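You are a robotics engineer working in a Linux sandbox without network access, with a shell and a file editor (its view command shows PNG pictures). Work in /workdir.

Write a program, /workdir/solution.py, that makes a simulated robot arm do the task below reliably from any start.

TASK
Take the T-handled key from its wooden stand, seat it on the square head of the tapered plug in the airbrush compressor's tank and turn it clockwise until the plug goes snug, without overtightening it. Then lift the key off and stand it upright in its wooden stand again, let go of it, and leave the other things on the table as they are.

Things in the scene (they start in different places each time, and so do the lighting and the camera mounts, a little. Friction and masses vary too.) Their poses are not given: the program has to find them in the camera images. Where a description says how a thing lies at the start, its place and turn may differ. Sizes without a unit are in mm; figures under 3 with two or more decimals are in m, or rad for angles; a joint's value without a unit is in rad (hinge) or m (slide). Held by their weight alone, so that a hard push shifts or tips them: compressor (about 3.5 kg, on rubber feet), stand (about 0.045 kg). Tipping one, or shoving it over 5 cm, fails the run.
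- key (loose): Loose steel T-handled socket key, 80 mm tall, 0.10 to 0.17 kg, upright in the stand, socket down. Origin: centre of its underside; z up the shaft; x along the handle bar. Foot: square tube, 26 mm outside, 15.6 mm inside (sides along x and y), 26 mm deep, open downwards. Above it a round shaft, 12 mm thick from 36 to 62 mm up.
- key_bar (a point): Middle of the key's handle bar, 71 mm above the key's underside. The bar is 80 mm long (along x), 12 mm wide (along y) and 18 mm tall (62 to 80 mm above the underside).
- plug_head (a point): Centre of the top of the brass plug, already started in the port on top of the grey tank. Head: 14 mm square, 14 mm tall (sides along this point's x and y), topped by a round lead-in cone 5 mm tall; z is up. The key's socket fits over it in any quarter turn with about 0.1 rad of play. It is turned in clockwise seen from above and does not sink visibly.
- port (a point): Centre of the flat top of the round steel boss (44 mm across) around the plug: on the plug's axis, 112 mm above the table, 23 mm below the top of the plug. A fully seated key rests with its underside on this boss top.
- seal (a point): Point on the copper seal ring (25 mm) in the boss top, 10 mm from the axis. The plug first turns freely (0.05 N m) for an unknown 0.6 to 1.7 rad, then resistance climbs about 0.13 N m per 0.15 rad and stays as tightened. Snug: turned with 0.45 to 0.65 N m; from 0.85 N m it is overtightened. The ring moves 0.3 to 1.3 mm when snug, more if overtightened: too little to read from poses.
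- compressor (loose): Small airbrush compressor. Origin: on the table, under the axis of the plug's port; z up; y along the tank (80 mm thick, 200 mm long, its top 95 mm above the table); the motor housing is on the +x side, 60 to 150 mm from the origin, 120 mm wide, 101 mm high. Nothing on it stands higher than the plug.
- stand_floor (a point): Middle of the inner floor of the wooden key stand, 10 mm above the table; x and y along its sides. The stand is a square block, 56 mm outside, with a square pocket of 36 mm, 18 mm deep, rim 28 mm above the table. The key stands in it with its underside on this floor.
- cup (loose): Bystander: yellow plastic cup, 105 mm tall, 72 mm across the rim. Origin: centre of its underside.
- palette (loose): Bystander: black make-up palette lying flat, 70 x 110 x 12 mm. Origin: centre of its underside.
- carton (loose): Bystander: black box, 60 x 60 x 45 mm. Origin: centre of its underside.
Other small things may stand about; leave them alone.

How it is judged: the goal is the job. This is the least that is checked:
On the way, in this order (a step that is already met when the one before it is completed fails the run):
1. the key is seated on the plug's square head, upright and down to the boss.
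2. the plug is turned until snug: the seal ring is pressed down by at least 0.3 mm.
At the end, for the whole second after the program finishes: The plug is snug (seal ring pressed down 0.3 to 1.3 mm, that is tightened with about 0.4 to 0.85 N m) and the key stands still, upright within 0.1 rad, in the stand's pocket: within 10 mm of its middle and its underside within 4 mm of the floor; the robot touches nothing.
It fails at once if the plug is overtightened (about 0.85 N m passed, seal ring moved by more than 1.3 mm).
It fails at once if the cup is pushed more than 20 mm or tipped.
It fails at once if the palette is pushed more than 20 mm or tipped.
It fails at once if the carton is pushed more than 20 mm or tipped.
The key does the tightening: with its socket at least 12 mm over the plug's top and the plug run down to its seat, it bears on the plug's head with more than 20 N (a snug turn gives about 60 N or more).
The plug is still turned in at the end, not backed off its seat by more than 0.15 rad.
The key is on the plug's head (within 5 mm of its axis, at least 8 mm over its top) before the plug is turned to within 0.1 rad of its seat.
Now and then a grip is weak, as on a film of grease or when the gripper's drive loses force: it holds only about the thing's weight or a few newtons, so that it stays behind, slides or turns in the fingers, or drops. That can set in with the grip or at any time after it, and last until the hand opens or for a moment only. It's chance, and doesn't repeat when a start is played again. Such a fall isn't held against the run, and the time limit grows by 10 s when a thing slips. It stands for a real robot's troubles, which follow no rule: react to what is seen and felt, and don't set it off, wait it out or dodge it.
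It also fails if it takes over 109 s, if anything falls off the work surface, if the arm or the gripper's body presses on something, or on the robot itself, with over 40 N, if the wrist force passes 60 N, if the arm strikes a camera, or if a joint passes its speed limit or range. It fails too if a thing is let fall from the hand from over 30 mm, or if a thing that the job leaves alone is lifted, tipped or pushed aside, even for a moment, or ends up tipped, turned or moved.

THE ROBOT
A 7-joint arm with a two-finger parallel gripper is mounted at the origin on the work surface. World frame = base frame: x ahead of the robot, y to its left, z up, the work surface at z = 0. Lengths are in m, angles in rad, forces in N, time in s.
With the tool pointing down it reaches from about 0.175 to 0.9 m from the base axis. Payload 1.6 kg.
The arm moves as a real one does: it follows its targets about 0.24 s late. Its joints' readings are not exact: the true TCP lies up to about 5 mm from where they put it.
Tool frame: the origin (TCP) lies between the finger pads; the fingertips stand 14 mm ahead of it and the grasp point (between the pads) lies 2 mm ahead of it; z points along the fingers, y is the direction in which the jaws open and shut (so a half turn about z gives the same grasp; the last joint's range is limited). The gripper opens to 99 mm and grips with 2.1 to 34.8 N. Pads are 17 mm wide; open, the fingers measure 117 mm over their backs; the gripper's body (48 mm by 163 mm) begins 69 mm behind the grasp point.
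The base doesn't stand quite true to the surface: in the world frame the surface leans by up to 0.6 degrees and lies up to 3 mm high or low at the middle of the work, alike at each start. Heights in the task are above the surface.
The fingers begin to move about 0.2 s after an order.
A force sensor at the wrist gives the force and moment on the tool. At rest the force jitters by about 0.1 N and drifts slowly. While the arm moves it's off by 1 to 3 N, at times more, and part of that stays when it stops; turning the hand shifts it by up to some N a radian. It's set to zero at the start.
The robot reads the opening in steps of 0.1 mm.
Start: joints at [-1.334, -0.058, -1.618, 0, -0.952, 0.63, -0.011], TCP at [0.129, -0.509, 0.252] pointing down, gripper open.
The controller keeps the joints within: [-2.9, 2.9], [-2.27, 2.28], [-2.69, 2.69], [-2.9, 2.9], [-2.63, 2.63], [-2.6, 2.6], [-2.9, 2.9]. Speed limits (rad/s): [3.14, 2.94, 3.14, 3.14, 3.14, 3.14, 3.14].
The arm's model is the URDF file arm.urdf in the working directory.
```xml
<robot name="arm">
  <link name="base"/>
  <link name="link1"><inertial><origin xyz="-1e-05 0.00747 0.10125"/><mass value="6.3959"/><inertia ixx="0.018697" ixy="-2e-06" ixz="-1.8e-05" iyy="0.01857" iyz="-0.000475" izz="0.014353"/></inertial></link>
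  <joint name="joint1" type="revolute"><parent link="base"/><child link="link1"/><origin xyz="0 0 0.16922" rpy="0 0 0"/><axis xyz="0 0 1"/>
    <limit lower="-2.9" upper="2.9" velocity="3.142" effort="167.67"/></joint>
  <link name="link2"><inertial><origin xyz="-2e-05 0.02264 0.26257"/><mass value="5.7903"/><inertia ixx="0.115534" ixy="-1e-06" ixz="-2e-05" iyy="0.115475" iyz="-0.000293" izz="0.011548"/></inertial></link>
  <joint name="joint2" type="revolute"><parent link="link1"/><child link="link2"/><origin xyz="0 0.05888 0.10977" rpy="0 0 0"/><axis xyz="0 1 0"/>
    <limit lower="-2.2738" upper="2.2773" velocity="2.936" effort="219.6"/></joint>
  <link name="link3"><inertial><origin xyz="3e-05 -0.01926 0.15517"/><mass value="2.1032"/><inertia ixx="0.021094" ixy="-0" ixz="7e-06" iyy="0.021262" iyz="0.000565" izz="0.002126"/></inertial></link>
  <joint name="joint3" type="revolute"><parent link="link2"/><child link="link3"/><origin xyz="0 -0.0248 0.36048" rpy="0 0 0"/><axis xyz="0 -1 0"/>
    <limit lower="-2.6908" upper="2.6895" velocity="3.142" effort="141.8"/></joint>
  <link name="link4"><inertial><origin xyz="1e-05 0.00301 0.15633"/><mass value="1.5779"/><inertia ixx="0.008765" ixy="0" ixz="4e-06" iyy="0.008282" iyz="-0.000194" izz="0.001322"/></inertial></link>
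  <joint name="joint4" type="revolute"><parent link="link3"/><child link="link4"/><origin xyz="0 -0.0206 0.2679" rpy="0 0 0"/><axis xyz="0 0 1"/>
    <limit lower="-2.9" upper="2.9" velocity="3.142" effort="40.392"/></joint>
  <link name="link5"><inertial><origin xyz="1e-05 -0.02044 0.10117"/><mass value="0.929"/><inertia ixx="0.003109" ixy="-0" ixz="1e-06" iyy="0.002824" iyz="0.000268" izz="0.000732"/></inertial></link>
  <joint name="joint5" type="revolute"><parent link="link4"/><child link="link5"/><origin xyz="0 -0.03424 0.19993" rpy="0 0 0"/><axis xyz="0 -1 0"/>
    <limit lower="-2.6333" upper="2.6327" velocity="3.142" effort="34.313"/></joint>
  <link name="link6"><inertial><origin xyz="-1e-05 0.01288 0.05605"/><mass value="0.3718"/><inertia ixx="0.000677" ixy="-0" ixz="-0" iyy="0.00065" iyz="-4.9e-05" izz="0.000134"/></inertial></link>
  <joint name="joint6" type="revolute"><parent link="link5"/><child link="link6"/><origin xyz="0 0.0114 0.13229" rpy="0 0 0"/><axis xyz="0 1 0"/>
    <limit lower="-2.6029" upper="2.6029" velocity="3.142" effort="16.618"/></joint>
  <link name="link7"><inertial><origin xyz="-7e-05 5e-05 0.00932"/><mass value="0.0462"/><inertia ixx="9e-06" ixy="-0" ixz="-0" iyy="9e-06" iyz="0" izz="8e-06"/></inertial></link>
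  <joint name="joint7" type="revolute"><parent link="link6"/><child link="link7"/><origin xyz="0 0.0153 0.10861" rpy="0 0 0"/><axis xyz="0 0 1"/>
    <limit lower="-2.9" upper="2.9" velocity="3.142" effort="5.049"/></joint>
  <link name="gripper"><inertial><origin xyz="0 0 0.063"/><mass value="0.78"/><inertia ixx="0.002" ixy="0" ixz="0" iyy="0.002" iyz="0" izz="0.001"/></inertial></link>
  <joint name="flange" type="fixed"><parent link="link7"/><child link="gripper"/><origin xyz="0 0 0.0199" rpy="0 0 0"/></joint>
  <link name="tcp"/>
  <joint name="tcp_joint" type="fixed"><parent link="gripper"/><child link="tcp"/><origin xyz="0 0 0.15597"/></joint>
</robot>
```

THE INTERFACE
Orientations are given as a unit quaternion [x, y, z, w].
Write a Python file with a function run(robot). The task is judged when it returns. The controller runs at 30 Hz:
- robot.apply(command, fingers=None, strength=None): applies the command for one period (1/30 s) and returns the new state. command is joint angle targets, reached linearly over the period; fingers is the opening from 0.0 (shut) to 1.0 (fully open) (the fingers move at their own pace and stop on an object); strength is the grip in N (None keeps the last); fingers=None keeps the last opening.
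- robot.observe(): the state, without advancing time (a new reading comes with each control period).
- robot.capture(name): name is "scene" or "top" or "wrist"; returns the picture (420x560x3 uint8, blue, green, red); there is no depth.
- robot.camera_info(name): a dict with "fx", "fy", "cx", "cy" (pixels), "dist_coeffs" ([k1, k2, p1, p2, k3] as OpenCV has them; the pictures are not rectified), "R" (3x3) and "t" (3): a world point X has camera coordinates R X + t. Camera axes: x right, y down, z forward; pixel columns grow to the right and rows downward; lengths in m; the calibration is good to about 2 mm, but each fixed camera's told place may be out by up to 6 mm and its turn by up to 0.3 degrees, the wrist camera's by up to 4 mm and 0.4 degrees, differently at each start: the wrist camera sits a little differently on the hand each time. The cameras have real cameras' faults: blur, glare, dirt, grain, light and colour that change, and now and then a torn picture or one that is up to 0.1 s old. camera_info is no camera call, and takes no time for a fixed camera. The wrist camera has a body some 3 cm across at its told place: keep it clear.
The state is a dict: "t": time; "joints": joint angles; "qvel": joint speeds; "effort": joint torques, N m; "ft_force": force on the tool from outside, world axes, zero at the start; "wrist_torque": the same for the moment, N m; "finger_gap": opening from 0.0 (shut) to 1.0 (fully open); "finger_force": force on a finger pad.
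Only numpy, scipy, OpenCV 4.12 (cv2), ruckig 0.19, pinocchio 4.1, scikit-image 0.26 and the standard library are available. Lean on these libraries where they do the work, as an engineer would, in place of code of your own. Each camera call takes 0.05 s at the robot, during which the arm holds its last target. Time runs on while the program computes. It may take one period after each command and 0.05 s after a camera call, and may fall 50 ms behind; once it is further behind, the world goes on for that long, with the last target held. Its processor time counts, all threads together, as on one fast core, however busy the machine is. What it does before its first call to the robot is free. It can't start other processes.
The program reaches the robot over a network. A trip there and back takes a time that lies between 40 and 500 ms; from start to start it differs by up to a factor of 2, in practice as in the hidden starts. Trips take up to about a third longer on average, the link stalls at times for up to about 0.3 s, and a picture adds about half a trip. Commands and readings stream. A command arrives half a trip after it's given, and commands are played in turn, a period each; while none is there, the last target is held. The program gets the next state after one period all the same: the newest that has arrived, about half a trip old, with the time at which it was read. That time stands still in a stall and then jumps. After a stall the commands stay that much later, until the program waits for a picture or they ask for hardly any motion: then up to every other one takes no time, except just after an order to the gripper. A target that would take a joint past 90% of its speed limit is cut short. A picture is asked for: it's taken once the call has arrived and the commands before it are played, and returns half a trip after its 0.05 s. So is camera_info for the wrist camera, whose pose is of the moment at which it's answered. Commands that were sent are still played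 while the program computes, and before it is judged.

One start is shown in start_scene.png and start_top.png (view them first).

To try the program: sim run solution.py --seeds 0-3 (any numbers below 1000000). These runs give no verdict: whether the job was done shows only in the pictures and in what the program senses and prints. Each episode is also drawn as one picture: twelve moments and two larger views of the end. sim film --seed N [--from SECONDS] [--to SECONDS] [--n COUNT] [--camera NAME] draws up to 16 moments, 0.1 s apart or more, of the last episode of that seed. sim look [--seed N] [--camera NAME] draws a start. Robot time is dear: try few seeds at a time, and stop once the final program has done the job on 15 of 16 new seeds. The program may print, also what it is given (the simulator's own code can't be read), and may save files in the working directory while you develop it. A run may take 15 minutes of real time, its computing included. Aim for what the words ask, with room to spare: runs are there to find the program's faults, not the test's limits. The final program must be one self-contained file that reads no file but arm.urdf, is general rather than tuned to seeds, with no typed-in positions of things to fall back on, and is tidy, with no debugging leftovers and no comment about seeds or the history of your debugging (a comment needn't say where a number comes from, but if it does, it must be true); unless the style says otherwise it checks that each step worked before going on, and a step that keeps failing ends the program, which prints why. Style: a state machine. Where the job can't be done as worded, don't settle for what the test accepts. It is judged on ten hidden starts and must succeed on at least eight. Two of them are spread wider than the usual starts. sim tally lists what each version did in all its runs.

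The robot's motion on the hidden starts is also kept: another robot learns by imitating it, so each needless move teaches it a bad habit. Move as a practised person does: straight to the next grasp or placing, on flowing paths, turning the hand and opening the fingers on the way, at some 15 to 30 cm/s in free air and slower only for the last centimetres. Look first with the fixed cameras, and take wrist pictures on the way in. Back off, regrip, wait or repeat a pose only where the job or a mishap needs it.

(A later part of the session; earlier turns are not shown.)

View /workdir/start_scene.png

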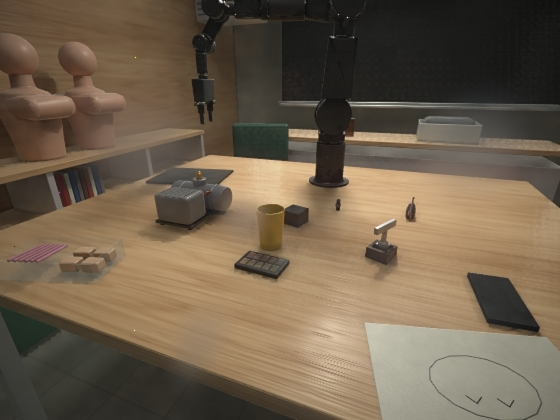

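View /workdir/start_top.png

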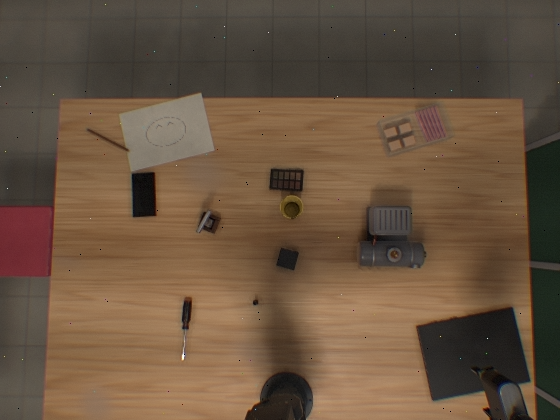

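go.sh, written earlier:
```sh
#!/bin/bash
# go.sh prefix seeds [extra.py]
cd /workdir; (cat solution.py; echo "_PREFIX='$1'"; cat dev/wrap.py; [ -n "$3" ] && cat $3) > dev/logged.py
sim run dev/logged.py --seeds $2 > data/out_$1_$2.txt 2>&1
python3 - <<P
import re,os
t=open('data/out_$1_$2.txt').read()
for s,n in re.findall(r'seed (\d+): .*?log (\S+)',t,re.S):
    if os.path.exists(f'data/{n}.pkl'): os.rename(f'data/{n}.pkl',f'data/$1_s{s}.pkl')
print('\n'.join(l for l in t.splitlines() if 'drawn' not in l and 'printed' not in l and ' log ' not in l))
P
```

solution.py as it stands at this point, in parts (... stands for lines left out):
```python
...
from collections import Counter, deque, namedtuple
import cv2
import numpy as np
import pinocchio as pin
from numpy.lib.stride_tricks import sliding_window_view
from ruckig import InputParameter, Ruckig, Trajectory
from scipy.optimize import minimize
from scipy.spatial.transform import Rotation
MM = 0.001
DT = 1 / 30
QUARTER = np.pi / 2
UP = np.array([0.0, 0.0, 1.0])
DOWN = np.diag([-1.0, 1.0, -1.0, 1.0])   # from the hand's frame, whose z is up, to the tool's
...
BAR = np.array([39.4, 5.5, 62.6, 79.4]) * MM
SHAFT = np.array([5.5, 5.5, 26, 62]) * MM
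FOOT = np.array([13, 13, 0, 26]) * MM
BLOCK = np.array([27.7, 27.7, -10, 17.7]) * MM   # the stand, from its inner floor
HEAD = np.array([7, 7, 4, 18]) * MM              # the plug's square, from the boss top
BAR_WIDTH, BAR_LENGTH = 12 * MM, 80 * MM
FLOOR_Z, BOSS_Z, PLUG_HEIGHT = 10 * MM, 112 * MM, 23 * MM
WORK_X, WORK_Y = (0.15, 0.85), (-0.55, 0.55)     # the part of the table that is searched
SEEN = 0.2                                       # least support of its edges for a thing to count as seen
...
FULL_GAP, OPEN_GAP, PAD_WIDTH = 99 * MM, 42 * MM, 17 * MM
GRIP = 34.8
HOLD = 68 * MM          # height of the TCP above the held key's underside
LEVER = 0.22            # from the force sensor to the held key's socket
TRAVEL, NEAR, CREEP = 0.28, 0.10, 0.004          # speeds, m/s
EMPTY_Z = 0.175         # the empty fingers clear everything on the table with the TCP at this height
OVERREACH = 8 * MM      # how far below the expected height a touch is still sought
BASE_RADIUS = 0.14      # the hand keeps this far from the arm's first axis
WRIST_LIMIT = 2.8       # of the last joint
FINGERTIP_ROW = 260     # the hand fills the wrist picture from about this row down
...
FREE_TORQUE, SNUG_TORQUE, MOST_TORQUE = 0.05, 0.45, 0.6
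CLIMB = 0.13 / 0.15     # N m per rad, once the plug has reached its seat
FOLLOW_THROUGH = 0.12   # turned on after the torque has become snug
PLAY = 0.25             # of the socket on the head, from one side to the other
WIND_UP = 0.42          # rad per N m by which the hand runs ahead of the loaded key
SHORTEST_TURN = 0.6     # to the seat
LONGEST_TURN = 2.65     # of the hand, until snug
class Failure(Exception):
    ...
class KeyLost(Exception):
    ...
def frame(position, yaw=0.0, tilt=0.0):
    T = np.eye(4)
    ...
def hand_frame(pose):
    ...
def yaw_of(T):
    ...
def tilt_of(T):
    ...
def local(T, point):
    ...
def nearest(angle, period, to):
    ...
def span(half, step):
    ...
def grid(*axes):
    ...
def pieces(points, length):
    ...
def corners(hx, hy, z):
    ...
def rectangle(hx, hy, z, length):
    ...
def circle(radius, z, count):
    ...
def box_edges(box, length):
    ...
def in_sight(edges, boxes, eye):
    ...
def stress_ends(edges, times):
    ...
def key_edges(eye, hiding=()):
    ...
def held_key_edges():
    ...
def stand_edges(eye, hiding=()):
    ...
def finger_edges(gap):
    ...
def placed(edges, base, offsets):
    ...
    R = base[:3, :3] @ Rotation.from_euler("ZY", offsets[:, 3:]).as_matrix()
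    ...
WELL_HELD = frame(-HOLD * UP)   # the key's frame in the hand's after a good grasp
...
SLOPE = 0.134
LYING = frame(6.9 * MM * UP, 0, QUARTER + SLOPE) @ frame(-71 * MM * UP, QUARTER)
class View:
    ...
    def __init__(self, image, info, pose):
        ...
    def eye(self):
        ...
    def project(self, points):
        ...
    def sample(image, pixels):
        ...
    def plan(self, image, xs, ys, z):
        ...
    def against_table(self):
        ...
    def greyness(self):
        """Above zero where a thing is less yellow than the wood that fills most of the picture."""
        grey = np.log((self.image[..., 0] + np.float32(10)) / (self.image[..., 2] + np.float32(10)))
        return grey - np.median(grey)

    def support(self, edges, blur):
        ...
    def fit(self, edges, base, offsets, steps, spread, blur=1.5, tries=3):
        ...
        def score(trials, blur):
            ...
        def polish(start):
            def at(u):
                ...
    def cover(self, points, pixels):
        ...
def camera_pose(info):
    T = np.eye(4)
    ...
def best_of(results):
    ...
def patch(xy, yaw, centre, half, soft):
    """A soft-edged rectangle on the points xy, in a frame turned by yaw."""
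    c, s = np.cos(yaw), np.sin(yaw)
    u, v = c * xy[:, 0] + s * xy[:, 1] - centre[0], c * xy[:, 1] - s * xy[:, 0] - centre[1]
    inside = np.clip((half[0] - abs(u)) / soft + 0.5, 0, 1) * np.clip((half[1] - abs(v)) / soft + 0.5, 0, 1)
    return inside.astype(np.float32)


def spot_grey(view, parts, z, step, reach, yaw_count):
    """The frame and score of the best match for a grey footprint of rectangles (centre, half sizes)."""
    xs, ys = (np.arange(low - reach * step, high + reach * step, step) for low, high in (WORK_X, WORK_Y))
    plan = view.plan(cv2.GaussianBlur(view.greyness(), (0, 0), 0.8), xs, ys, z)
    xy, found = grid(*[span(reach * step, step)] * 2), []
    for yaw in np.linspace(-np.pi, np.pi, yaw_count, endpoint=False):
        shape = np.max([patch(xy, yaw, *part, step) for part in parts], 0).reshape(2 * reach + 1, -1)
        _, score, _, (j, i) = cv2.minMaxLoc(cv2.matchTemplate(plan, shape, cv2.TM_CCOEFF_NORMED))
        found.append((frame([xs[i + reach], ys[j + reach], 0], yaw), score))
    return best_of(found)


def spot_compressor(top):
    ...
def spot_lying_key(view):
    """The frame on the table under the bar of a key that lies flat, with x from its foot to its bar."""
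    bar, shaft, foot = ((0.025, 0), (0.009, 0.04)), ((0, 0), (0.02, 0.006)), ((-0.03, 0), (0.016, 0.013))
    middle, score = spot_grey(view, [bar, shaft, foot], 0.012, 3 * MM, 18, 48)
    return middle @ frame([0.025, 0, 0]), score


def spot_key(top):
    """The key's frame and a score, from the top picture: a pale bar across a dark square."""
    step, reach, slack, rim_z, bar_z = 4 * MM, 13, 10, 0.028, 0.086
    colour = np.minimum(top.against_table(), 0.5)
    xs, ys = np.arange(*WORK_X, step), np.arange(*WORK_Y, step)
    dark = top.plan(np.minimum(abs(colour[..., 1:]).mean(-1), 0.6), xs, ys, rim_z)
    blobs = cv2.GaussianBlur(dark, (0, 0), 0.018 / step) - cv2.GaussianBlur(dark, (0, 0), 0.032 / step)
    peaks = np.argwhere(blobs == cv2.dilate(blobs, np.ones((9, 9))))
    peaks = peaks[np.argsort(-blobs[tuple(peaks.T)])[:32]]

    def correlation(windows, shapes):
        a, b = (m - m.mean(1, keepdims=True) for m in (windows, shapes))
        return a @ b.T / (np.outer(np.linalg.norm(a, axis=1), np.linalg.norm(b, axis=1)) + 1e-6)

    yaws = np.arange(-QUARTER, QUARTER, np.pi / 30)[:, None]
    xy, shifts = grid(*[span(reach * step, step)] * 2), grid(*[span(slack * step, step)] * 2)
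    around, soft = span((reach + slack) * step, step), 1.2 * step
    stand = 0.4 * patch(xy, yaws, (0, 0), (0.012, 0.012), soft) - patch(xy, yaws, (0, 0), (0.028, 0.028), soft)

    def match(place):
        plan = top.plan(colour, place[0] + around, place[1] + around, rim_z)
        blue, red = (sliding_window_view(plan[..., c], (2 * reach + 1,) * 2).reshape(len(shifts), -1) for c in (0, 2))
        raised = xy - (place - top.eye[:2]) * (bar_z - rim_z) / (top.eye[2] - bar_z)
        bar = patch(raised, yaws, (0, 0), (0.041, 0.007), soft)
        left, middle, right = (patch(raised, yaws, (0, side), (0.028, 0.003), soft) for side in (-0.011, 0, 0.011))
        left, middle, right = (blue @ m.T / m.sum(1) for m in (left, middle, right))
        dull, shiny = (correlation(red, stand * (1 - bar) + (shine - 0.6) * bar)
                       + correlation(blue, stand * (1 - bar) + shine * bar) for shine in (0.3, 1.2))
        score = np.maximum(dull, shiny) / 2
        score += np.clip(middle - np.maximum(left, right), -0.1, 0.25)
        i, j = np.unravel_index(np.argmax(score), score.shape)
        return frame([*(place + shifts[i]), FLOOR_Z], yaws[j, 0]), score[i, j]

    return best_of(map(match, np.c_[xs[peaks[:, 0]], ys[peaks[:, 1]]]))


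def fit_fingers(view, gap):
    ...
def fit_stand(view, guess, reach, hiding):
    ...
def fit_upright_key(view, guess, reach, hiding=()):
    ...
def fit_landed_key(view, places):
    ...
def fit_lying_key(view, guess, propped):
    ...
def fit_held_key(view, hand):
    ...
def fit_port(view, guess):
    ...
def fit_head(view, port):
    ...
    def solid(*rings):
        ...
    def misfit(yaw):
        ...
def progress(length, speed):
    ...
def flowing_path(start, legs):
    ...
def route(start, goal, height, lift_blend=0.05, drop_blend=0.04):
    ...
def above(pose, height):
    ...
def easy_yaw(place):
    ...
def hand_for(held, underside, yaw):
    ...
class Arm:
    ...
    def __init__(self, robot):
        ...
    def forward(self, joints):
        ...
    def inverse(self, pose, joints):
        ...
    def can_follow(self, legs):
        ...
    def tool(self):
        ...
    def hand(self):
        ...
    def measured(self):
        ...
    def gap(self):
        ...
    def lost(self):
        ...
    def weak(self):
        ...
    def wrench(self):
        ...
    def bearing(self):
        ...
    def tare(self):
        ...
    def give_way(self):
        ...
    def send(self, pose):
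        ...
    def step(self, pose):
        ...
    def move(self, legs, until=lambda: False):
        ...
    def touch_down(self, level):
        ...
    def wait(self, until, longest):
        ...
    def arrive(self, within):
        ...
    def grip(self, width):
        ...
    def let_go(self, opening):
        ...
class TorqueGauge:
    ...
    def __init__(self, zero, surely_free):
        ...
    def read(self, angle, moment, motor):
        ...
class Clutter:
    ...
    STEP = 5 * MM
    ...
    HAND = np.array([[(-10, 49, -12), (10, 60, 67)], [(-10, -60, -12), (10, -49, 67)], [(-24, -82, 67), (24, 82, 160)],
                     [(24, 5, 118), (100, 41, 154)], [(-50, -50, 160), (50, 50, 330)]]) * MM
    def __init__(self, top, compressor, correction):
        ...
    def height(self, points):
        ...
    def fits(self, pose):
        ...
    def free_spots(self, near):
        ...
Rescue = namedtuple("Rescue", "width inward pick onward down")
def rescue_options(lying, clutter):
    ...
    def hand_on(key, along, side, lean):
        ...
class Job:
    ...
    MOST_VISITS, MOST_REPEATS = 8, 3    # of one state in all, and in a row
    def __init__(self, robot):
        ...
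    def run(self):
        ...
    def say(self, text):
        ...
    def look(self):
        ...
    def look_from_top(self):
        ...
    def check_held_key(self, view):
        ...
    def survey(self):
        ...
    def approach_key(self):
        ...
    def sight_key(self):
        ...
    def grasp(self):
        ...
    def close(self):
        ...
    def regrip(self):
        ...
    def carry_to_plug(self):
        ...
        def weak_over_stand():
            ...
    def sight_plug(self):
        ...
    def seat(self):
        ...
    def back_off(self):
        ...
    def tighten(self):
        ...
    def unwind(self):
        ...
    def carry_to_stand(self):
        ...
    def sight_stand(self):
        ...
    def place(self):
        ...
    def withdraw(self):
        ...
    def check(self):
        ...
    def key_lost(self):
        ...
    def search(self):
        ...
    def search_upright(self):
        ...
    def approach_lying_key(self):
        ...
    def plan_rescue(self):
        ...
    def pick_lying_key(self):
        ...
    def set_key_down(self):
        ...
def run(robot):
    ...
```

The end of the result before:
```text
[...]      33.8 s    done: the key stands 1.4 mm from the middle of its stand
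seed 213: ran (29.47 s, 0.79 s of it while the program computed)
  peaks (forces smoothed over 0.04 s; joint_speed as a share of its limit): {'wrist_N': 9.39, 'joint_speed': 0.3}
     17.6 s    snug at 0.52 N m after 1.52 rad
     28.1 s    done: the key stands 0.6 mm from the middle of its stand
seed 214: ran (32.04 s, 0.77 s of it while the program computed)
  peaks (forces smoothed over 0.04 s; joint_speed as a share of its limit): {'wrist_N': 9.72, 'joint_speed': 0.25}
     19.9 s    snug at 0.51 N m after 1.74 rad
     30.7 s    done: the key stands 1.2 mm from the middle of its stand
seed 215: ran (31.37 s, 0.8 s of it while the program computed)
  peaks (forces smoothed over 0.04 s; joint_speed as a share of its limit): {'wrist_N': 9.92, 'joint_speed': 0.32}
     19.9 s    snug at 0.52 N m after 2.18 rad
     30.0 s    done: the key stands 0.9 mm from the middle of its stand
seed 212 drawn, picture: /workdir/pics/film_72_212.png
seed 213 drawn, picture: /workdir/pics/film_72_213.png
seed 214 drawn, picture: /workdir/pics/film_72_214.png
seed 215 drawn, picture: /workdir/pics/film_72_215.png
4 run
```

```bash
cd /workdir && sim film --seed 211 --from 9 --to 24 --n 12 --camera wrist
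```

View /workdir/pics/film_68_211.png

```text
picture: /workdir/pics/part_4_211.png
```

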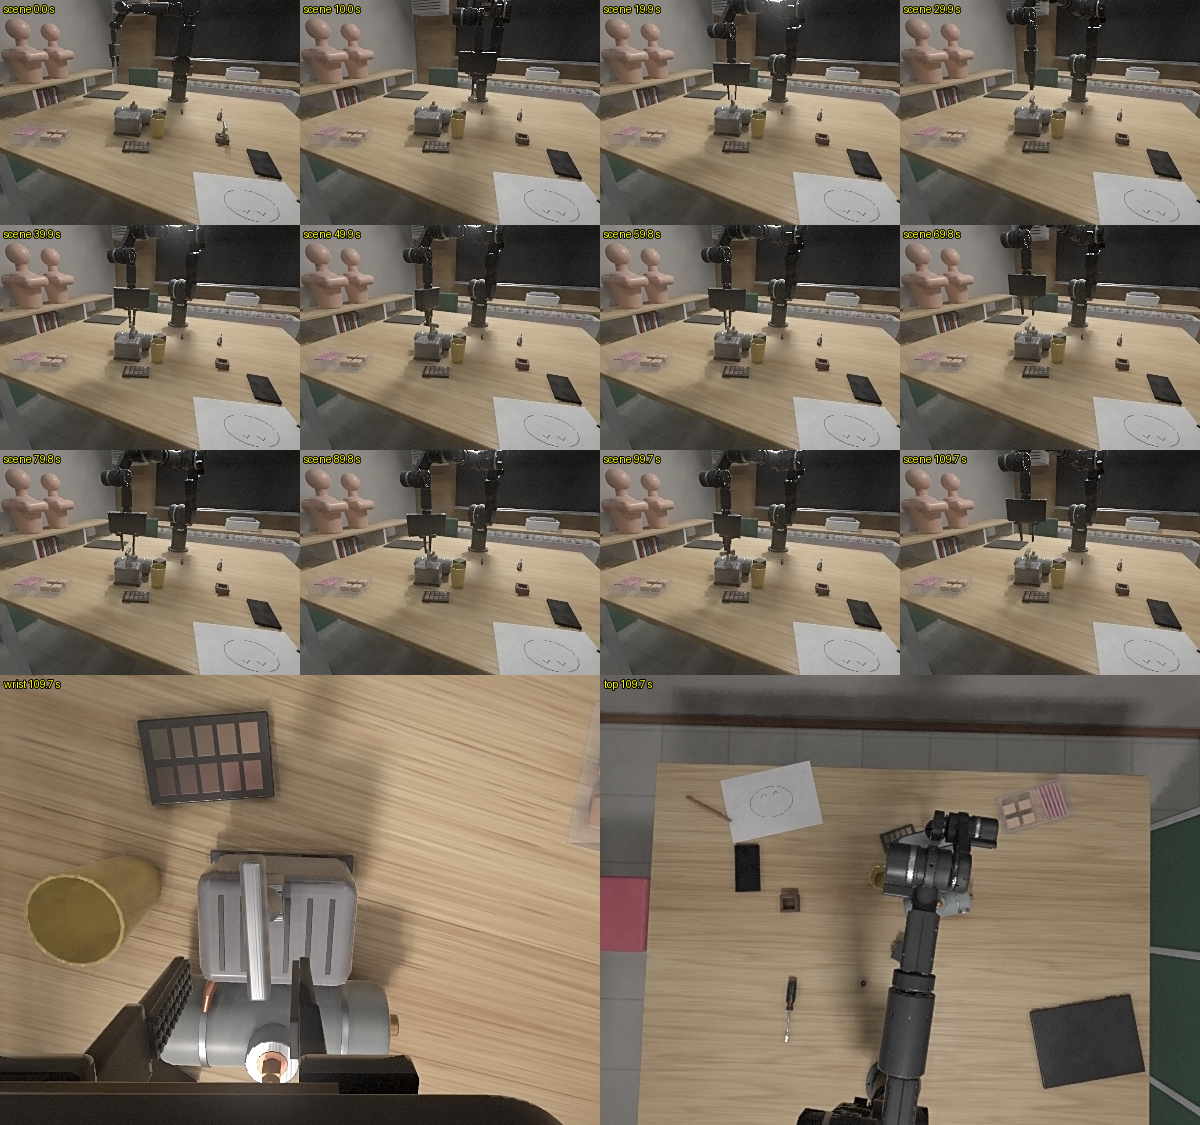

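```bash
cd /workdir && cat dev/t0.py; ls data/look | head -5; ls data/look | wc -l; cat > dev/stop.py <<'P'
def _stop(self): raise Failure("dev stop")
Job.seat=_stop; _stop.__name__='seat'
P
dev/go.sh p 211-211 dev/stop.py
```

```text
import sys; sys.path.insert(0,'.')
from solution import *
import pickle, glob, time
cv2.setNumThreads(1)
info = pickle.load(open(sorted(glob.glob('data/probe*'))[1], 'rb'))['top_info']
tiles = []; S=[]
for s in range(80):
    im = cv2.imread(f'data/look/top_{s}.png'); v = View(im, info, camera_pose(info))
    t0 = time.time(); c,cs = spot_compressor(v); t1 = time.time(); k,ks = spot_key(v); t2 = time.time()
    S.append((cs,ks))
    g = np.linspace(-.06, .06, 100); p = v.plan(im, k[0,3] + g, k[1,3] + g, .086); yaw=yaw_of(k)
    cv2.line(p, (50, 50), (int(50 + 45 * np.sin(yaw)), int(50 + 45 * np.cos(yaw))), (0, 255, 0), 1); tiles.append(p)
    im2=im.copy(); u=v.project(k[:3,3]+[0,0,.03]).astype(int); im2[u[1]-18:u[1]+18,u[0]-18:u[0]+18]=np.median(im[u[1]-25:u[1]+25,u[0]-25:u[0]+25],(0,1))
    S[-1]+=(spot_key(View(im2, info, camera_pose(info)))[1],)
S=np.array(S); print(t1-t0,t2-t1,np.sort(S,0)[:6],np.sort(S,0)[-6:])
cv2.imwrite('data/m.png', np.vstack([np.hstack(tiles[i * 16:i * 16 + 16]) for i in range(5)]))
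top_0.png
top_1.png
top_10.png
top_11.png
top_12.png
80
seed 211: ran (13.73 s, 0.81 s of it while the program computed)
  peaks (forces smoothed over 0.04 s; joint_speed as a share of its limit): {'wrist_N': 2.18, 'joint_speed': 0.25}
      0.1 s  survey
                spot_compressor [618.0, -136.0, 0.0] yaw 2.20 tilt -0.000 0.74
                spot_key [546.0, 338.0, 10.0] yaw 0.10 tilt -0.000 1.02
      0.5 s  approach_key
      4.6 s  sight_key
                fit_fingers [-2.3, 1.3, 0.3] yaw -0.00 tilt -0.000 0.73
                fit_stand [553.3, 340.5, 4.0] yaw 0.05 tilt -0.000 0.47
                fit_upright_key [553.6, 342.1, 4.0] yaw 0.04 tilt -0.000 0.48
      5.6 s  grasp
      6.8 s  close
      7.6 s  carry_to_plug
     10.6 s  sight_plug
                fit_held_key [0.1, -0.3, -65.5] yaw 0.00 tilt 0.001 0.39
                fit_port [602.6, -106.4, 106.2] 0.18
                fit_head 0.5563236990731925 0.03
     11.6 s  sight_plug
                fit_held_key [-0.1, -0.2, -66.0] yaw -0.00 tilt 0.003 0.43
                fit_port [646.7, -115.1, 106.3] 0.27
                fit_head 0.22907446432425574 0.08
     12.0 s  sight_plug
                fit_held_key [-0.3, -0.2, -66.4] yaw 0.00 tilt 0.003 0.43
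                fit_port [632.4, -87.1, 106.7] 0.27
                fit_head 0.4581489286485115 0.02
     12.4 s  seat
    Stopped: dev stop.
1 run
```

```bash
cd /workdir && python3 - <<'P'
import sys; sys.path.insert(0,'.')
from solution import *
import pickle
D=pickle.load(open('data/p_s211.pkl','rb')); t=D['pics'][0]; v=View(t['im'],D['top_info'],camera_pose(D['top_info']))
g=np.clip(v.greyness()*400+80,0,255).astype(np.uint8)
cv2.imwrite('data/m0.png',np.vstack([np.hstack([t['im'],cv2.cvtColor(g,8)]),np.hstack([D['pics'][2]['im'],cv2.resize(t['im'][150:290,230:417],(560,420),interpolation=cv2.INTER_CUBIC)])]))
P
grep -h "fit_port\|fit_head" data/out_*.txt | awk '{print $1,$NF}' | sort | uniq -c | awk '{printf "%s:%s(x%s) ",$2,$3,$1}'
```

View /workdir/data/m0.png

```text
fit_head:0.02(x1) fit_head:0.03(x1) fit_head:0.08(x1) fit_head:0.21(x1) fit_head:0.25(x2) fit_head:0.26(x1) fit_head:0.27(x3) fit_head:0.28(x1) fit_head:0.30(x1) fit_head:0.32(x1) fit_head:0.33(x2) fit_head:0.34(x1) fit_head:0.35(x1) fit_head:0.37(x1) fit_head:0.39(x1) fit_port:0.18(x1) fit_port:0.27(x2) fit_port:0.47(x1) fit_port:0.50(x1) fit_port:0.52(x2) fit_port:0.53(x1) fit_port:0.55(x1) fit_port:0.56(x1) fit_port:0.57(x2) fit_port:0.58(x2) fit_port:0.61(x1) fit_port:0.64(x2) fit_port:0.66(x2)
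```

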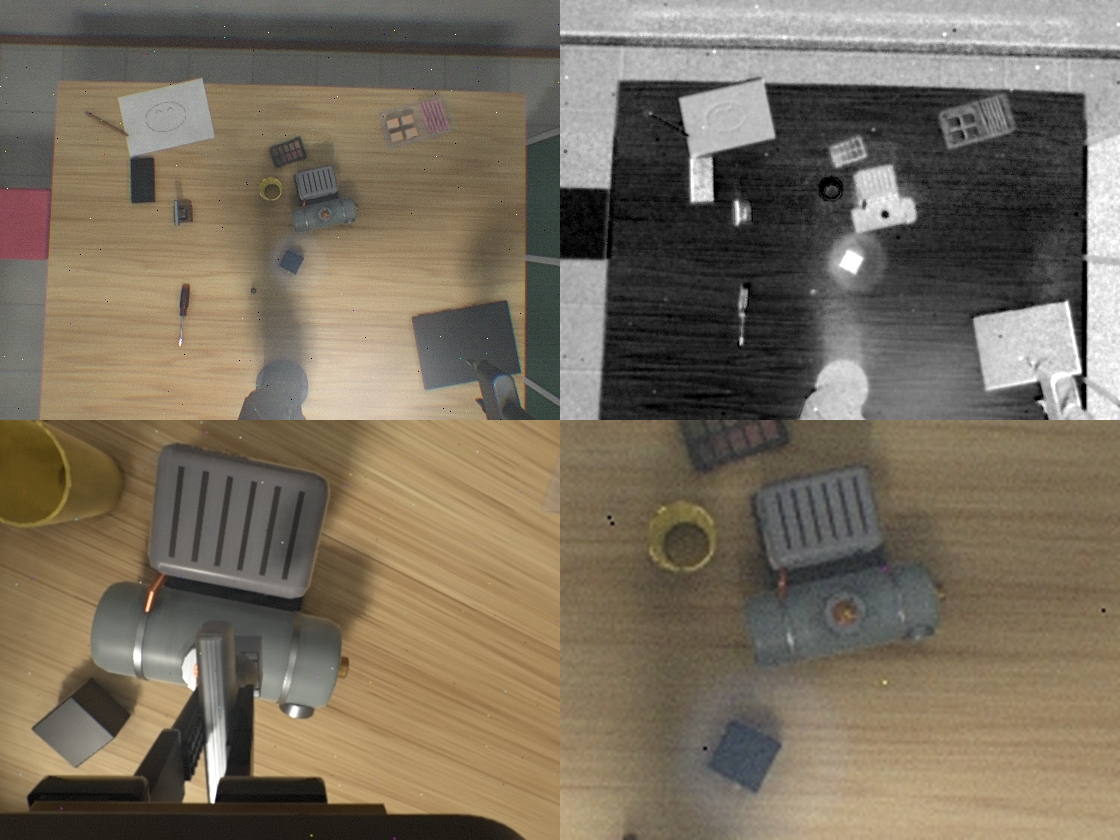

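```bash
cd /workdir && for s in $(seq 300 379); do sim look --seed $s --camera top >/tmp/o.txt 2>&1; p=$(grep -o '/workdir[^ ]*png' /tmp/o.txt | head -1); cp $p data/look/top_$s.png; done; cat /tmp/o.txt; cat > dev/t9.py <<'P'
import sys; sys.path.insert(0,'.')
from solution import *
import pickle, glob, time
cv2.setNumThreads(1)
info = pickle.load(open(sorted(glob.glob('data/probe*'))[1], 'rb'))['top_info']
def views():
    for f in sorted(glob.glob('data/[a-z]_s*.pkl')):
        D=pickle.load(open(f,'rb')); yield f[5:-4],View(D['pics'][0]['im'],D['top_info'],camera_pose(D['top_info']))
    for f in sorted(glob.glob('data/look/*.png')): yield f[10:-4],View(cv2.imread(f),info,camera_pose(info))
def cands(view,masked,hole):
    parts=[((0, 0), (0.04, 0.1)), ((0.1, 0), (0.05, 0.06))]; z,step,reach=0.075,6*MM,30
    xs, ys = (np.arange(low - reach * step, high + reach * step, step) for low, high in (WORK_X, WORK_Y))
    G=cv2.GaussianBlur(view.greyness(), (0, 0), 0.8); plan = view.plan(G, xs, ys, z)
    xy, found = grid(*[span(reach * step, step)] * 2), []
    for yaw in np.linspace(-np.pi, np.pi, 60, endpoint=False):
        shape = np.max([patch(xy, yaw, *part, step) for part in parts], 0).reshape(2 * reach + 1, -1)
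        _, score, _, (j, i) = cv2.minMaxLoc(cv2.matchTemplate(plan, shape, cv2.TM_CCOEFF_NORMED))
        if masked:
            near=cv2.dilate(shape,np.ones((masked,masked)))>0.5
            score=np.corrcoef(plan[i:i+2*reach+1,j:j+2*reach+1][near],shape[near])[0,1]
        p=np.array([xs[i + reach], ys[j + reach]])
        if hole:
            g=span(.024,.003); P=view.plan(G,p[0]+g,p[1]+g,0.115); Q=cv2.blur(P,(5,5))[4:-4,4:-4]
            score+=hole*np.clip((np.percentile(P,50)-Q.min())/np.percentile(P,50).clip(.05),0,.6)
        found.append((p, score))
    b=best_of(found); return b,max(s for p,s in found if np.linalg.norm(p-b[0])>.03)
if __name__=='__main__':
    V=list(views())
    for m,h in((0,0),(7,0),(11,0)):
        R=[(n,)+cands(v,m,h) for n,v in V]; mg=np.array([r[1][1]-r[2] for r in R]); sc=np.array([r[1][1] for r in R])
        print(m,h,'score',np.percentile(sc,[0,2,50]).round(2),'wrong',np.percentile([r[2] for r in R],[50,98,100]).round(2),[(R[i][0],R[i][1][0].round(2).tolist(),round(R[i][1][1],2),round(mg[i],2)) for i in np.argsort(mg)[:6]])
P
python3 dev/t9.py
```

```text
picture: /workdir/pics/look_174.png
0 0 score [0.69 0.74 0.86] wrong [0.77 0.81 0.82] [('top_31', [0.41, 0.17], 0.78, np.float64(0.0)), ('top_366', [0.55, 0.2], 0.79, np.float64(0.0)), ('f_s31', [0.41, 0.16], 0.79, np.float64(0.01)), ('top_355', [0.53, -0.16], 0.8, np.float64(0.01)), ('top_11', [0.56, -0.24], 0.72, np.float64(0.02)), ('top_21', [0.52, -0.18], 0.8, np.float64(0.02))]
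7 0 score [0.63 0.73 0.83] wrong [0.63 0.68 0.72] [('f_s32', [0.61, 0.28], np.float64(0.63), np.float64(0.02)), ('top_32', [0.63, 0.27], np.float64(0.63), np.float64(0.02)), ('top_59', [0.44, 0.32], np.float64(0.73), np.float64(0.06)), ('top_76', [0.44, -0.13], np.float64(0.72), np.float64(0.06)), ('top_337', [0.5, 0.22], np.float64(0.69), np.float64(0.07)), ('top_355', [0.47, -0.14], np.float64(0.79), np.float64(0.08))]
11 0 score [0.69 0.79 0.87] wrong [0.71 0.75 0.79] [('top_32', [0.63, 0.27], np.float64(0.69), np.float64(0.05)), ('f_s32', [0.61, 0.28], np.float64(0.69), np.float64(0.05)), ('top_337', [0.5, 0.23], np.float64(0.77), np.float64(0.06)), ('top_355', [0.47, -0.14], np.float64(0.83), np.float64(0.06)), ('top_76', [0.44, -0.13], np.float64(0.79), np.float64(0.07)), ('top_39', [0.58, 0.13], np.float64(0.86), np.float64(0.07))]
```

```bash
cd /workdir && cat > dev/t10.py <<'P'
import sys; sys.path.insert(0,'.'); sys.path.insert(0,'dev')
from t9 import *
def maps(view,m=9):
    parts=[((0, 0), (0.04, 0.1)), ((0.1, 0), (0.05, 0.06))]; z,step,reach=0.075,6*MM,30
    xs, ys = (np.arange(low - reach * step, high + reach * step, step) for low, high in (WORK_X, WORK_Y))
    G=cv2.GaussianBlur(view.greyness(), (0, 0), 0.8); plan = view.plan(G, xs, ys, z)
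    xy, S = grid(*[span(reach * step, step)] * 2), []
    for yaw in np.linspace(-np.pi, np.pi, 60, endpoint=False):
        shape = np.max([patch(xy, yaw, *part, step) for part in parts], 0).reshape(2 * reach + 1, -1)
        near=np.uint8(cv2.dilate(shape,np.ones((m,m)))>0.5)
        S.append(np.nan_to_num(cv2.matchTemplate(plan, shape, cv2.TM_CCOEFF_NORMED,mask=near)))
    xs,ys=xs[reach:-reach],ys[reach:-reach]
    P=view.plan(G,xs,ys,0.118); dot=cv2.medianBlur(P,5)
    dot=cv2.morphologyEx(P,cv2.MORPH_BLACKHAT,cv2.getStructuringElement(cv2.MORPH_ELLIPSE,(7,7)))
    return xs,ys,np.max(S,0),dot
if __name__=='__main__':
    V=list(views()); t0=time.time(); M=[maps(v) for n,v in V]; print((time.time()-t0)/len(V))
    pickle.dump(([n for n,v in V],M),open('data/maps.pkl','wb'))
    for lam,cap in((0,1),(1,.15),(1,.3),(2,.15)):
        R=[];T=[]
        for (n,v),(xs,ys,S,dot) in zip(V,M):
            d=np.minimum(cv2.dilate(dot,np.ones((3,3))),cap); Z=S+lam*d; i,j=np.unravel_index(Z.argmax(),Z.shape); far=np.hypot(*np.meshgrid(xs-xs[i],ys-ys[j],indexing='ij'))>.04
            R.append((Z[i,j],Z[far].max(),cv2.dilate(dot,np.ones((3,3)))[i,j])); g=span(.04,.001); T.append(v.plan(v.image,xs[i]+g,ys[j]+g,.118))
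        R=np.array(R); mg=R[:,0]-R[:,1]
        print(lam,cap,np.percentile(R,[0,2,50,98,100],axis=0).T.round(2).tolist(),[(V[i][0],float(mg[i].round(2))) for i in np.argsort(mg)[:6]])
        if (lam,cap)==(1,.3): T+=[T[0]*0]*(-len(T)%20); cv2.imwrite('data/m0.png',np.vstack([np.hstack(T[i:i+20]) for i in range(0,len(T),20)]))
P
python3 dev/t10.py
```

View /workdir/data/m0.png

```text
0.3184442776005443
0 1 [[0.69, 0.77, 0.85, 0.89, 0.91], [0.59, 0.64, 0.68, 0.72, 0.76], [0.26, 0.32, 0.76, 1.02, 1.1]] [('top_337', 0.009999999776482582), ('top_59', 0.05999999865889549), ('f_s32', 0.05999999865889549), ('top_32', 0.05999999865889549), ('top_76', 0.07000000029802322), ('top_355', 0.07000000029802322)]
1 0.15 [[0.84, 0.92, 1.0, 1.04, 1.06], [0.71, 0.77, 0.83, 0.87, 0.9], [0.26, 0.32, 0.76, 1.02, 1.1]] [('top_337', 0.019999999552965164), ('top_59', 0.05999999865889549), ('top_61', 0.09000000357627869), ('top_355', 0.10000000149011612), ('top_320', 0.10000000149011612), ('top_32', 0.10000000149011612)]
1 0.3 [[0.99, 1.07, 1.15, 1.19, 1.21], [0.77, 0.85, 0.96, 1.01, 1.02], [0.26, 0.32, 0.76, 1.02, 1.1]] [('top_337', 0.05999999865889549), ('top_59', 0.05999999865889549), ('top_61', 0.09000000357627869), ('top_55', 0.10999999940395355), ('top_324', 0.11999999731779099), ('top_76', 0.11999999731779099)]
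2 0.15 [[0.99, 1.07, 1.15, 1.19, 1.21], [0.86, 0.91, 0.98, 1.02, 1.05], [0.26, 0.32, 0.76, 1.02, 1.1]] [('top_337', 0.019999999552965164), ('top_59', 0.05999999865889549), ('top_61', 0.09000000357627869), ('top_355', 0.10000000149011612), ('top_320', 0.10000000149011612), ('top_32', 0.10000000149011612)]
```

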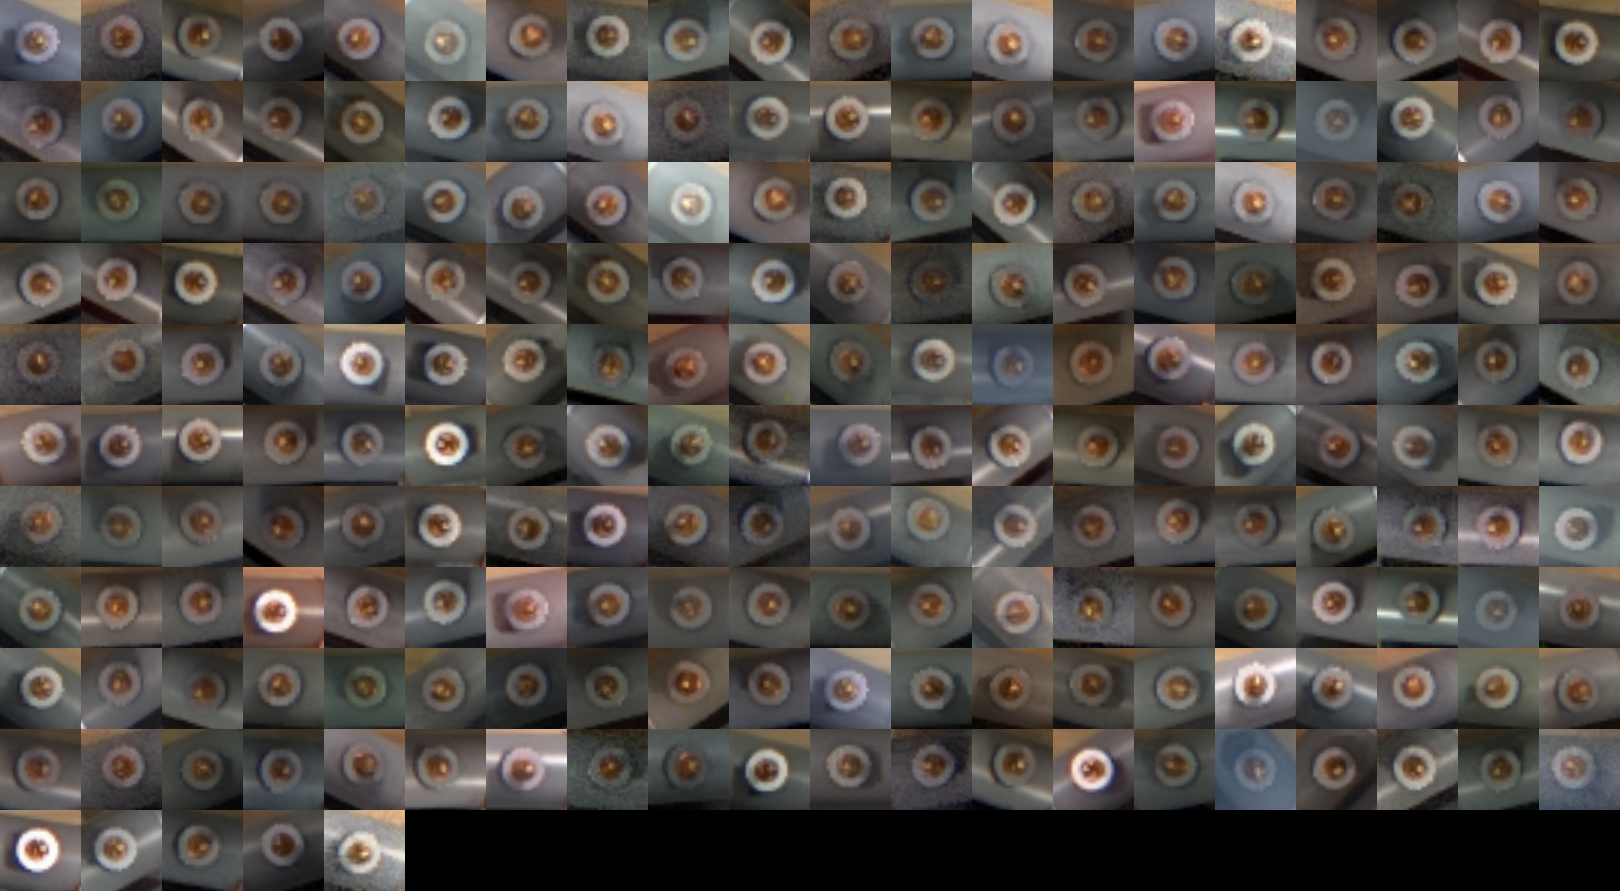

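```bash
cd /workdir && cp solution.py dev/solution_v13.py && python3 - <<'P'
s=open('solution.py').read()
a=s.index("def spot_grey("); b=s.index("def spot_key(")
s=s[:a]+'''def peaks_of(image, count):
    """The (row, column) of the highest local maxima."""
    peaks = np.argwhere(image == cv2.dilate(image, np.ones((9, 9))))
    return peaks[np.argsort(-image[tuple(peaks.T)])[:count]]


def correlation(windows, shapes):
    """Of each row of the one with each row of the other."""
    a, b = (m - m.mean(1, keepdims=True) for m in (windows, shapes))
    return a @ b.T / (np.outer(np.linalg.norm(a, axis=1), np.linalg.norm(b, axis=1)) + 1e-6)


def spot_compressor(top):
    """The compressor's frame and a score: a brass dot ringed by grey, on the footprint of tank and motor."""
    step, grey = 3 * MM, top.greyness()
    xs, ys = np.arange(*WORK_X, step), np.arange(*WORK_Y, step)
    plan, radius = top.plan(grey, xs, ys, BOSS_Z + 6 * MM), np.hypot(*np.mgrid[-8:9, -8:9]) * step
    dots = cv2.erode(plan, np.uint8(abs(radius - 0.022) < step)) - cv2.blur(plan, (5, 5))
    peaks = peaks_of(dots, 12)
    places = np.c_[xs[peaks[:, 0]], ys[peaks[:, 1]]]

    around, tank_and_motor = span(0.2, 5 * MM), [((0, 0), (0.04, 0.1)), ((0.1, 0), (0.05, 0.06))]
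    xy = grid(around, around)
    windows = np.array([top.plan(grey, x + around, y + around, 0.075).ravel() for x, y in places])
    found = []
    for yaw in np.linspace(-np.pi, np.pi, 60, endpoint=False):
        shape, near = (np.max([patch(xy, yaw, centre, np.add(half, rim), 5 * MM) for centre, half in tank_and_motor], 0)
                       for rim in (0, 0.03))
        scores = correlation(windows[:, near > 0], shape[None, near > 0])[:, 0] + np.minimum(dots[tuple(peaks.T)], 0.2)
        found.append((frame([*places[np.argmax(scores)], 0], yaw), scores.max()))
    return best_of(found)


def spot_lying_key(view):
    """The frame on the table under the bar of a key that lies flat, with x from its foot to its bar, and a score."""
    step, reach = 3 * MM, 18
    bar_shaft_foot = [((0.025, 0), (0.009, 0.04)), ((0, 0), (0.02, 0.006)), ((-0.03, 0), (0.016, 0.013))]
    xs, ys = (np.arange(low - reach * step, high + reach * step, step) for low, high in (WORK_X, WORK_Y))
    plan = view.plan(view.greyness(), xs, ys, 0.012)
    xy, found = grid(*[span(reach * step, step)] * 2), []
    for yaw in np.linspace(-np.pi, np.pi, 48, endpoint=False):
        shape = np.max([patch(xy, yaw, *part, step) for part in bar_shaft_foot], 0).reshape(2 * reach + 1, -1)
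        _, score, _, (j, i) = cv2.minMaxLoc(cv2.matchTemplate(plan, shape, cv2.TM_CCOEFF_NORMED))
        found.append((frame([xs[i + reach], ys[j + reach], 0], yaw) @ frame([0.025, 0, 0]), score))
    return best_of(found)


'''+s[b:]
def rep(a,b):
    global s
    assert s.count(a)==1,a
    s=s.replace(a,b)
rep("        return grey - np.median(grey)\n","        return cv2.GaussianBlur(grey - np.median(grey), (0, 0), 0.8)\n")
rep('''    peaks = np.argwhere(blobs == cv2.dilate(blobs, np.ones((9, 9))))
    peaks = peaks[np.argsort(-blobs[tuple(peaks.T)])[:32]]

    def correlation(windows, shapes):
        a, b = (m - m.mean(1, keepdims=True) for m in (windows, shapes))
        return a @ b.T / (np.outer(np.linalg.norm(a, axis=1), np.linalg.norm(b, axis=1)) + 1e-6)

''','''    peaks = peaks_of(blobs, 32)
''')
open('solution.py','w').write(s)
P
cat > dev/t11.py <<'P'
import sys; sys.path.insert(0,'.'); sys.path.insert(0,'dev')
from t9 import *
import solution as S
V=list(views()); R=[];T=[];t0=time.time()
po=S.peaks_of
for n,v in V:
    keep={}
    def p1(im,c): keep['p']=po(im,c); keep['im']=im; return keep['p']
    S.peaks_of=p1; t0=time.time(); c,s=spot_compressor(v); dt=time.time()-t0
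    pl=np.c_[.15+keep['p'][:,0]*.003,-.55+keep['p'][:,1]*.003]; d=np.linalg.norm(pl-c[:2,3],axis=1); k=d.argmin()
    S.peaks_of=lambda im,cn: keep['p'][d>.03]; w=spot_compressor(v)[1]
    R.append((s,w,k,keep['im'][tuple(keep['p'][k])],yaw_of(c),*c[:2,3])); g=span(.04,.001); T.append(v.plan(v.image,c[0,3]+g,c[1,3]+g,.118))
R=np.array(R); print(dt); print(np.percentile(R,[0,2,50,98,100],axis=0).T.round(2)); mg=R[:,0]-R[:,1]; print([(V[i][0],float(mg[i].round(2))) for i in np.argsort(mg)[:6]])
T+=[T[0]*0]*(-len(T)%20); cv2.imwrite('data/m0.png',np.vstack([np.hstack(T[i:i+20]) for i in range(0,len(T),20)]))
S.peaks_of=po; K=[];T=[]
for n,v in V:
    k,s=spot_key(v); K.append((s,*k[:2,3],yaw_of(k))); g=np.linspace(-.06,.06,80); p=v.plan(v.image,k[0,3]+g,k[1,3]+g,.086); y=yaw_of(k); cv2.line(p,(40,40),(int(40+38*np.sin(y)),int(40+38*np.cos(y))),(0,255,0),1); T.append(p)
K=np.array(K); print(np.percentile(K,[0,2,50,98,100],axis=0).T.round(2),[(V[i][0],float(K[i,0].round(2))) for i in np.argsort(K[:,0])[:6]])
T+=[T[0]*0]*(-len(T)%20); cv2.imwrite('data/m1.png',np.vstack([np.hstack(T[i:i+20]) for i in range(0,len(T),20)]))
P
python3 dev/t11.py
```

View /workdir/data/m0.png

View /workdir/data/m1.png

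```text
0.03219771385192871
[[ 0.89  0.99  1.06  1.09  1.11]
 [ 0.41  0.47  0.67  0.82  0.83]
 [ 0.    0.    0.    0.92  1.  ]
 [ 0.18  0.21  0.53  0.71  0.74]
 [-0.94 -0.72  0.    0.63  0.73]
 [ 0.39  0.41  0.51  0.64  0.68]
 [-0.34 -0.32  0.06  0.31  0.32]]
[('top_374', 0.23), ('top_369', 0.23), ('top_359', 0.24), ('top_334', 0.24), ('top_55', 0.24), ('top_321', 0.25)]
[[ 0.78  0.9   1.05  1.13  1.14]
 [ 0.37  0.39  0.51  0.64  0.66]
 [-0.35 -0.33 -0.07  0.33  0.34]
 [-0.73 -0.63 -0.    0.63  0.63]] [('top_318', 0.78), ('top_59', 0.88), ('i_s38', 0.88), ('top_17', 0.89), ('top_346', 0.9), ('top_333', 0.9)]
```

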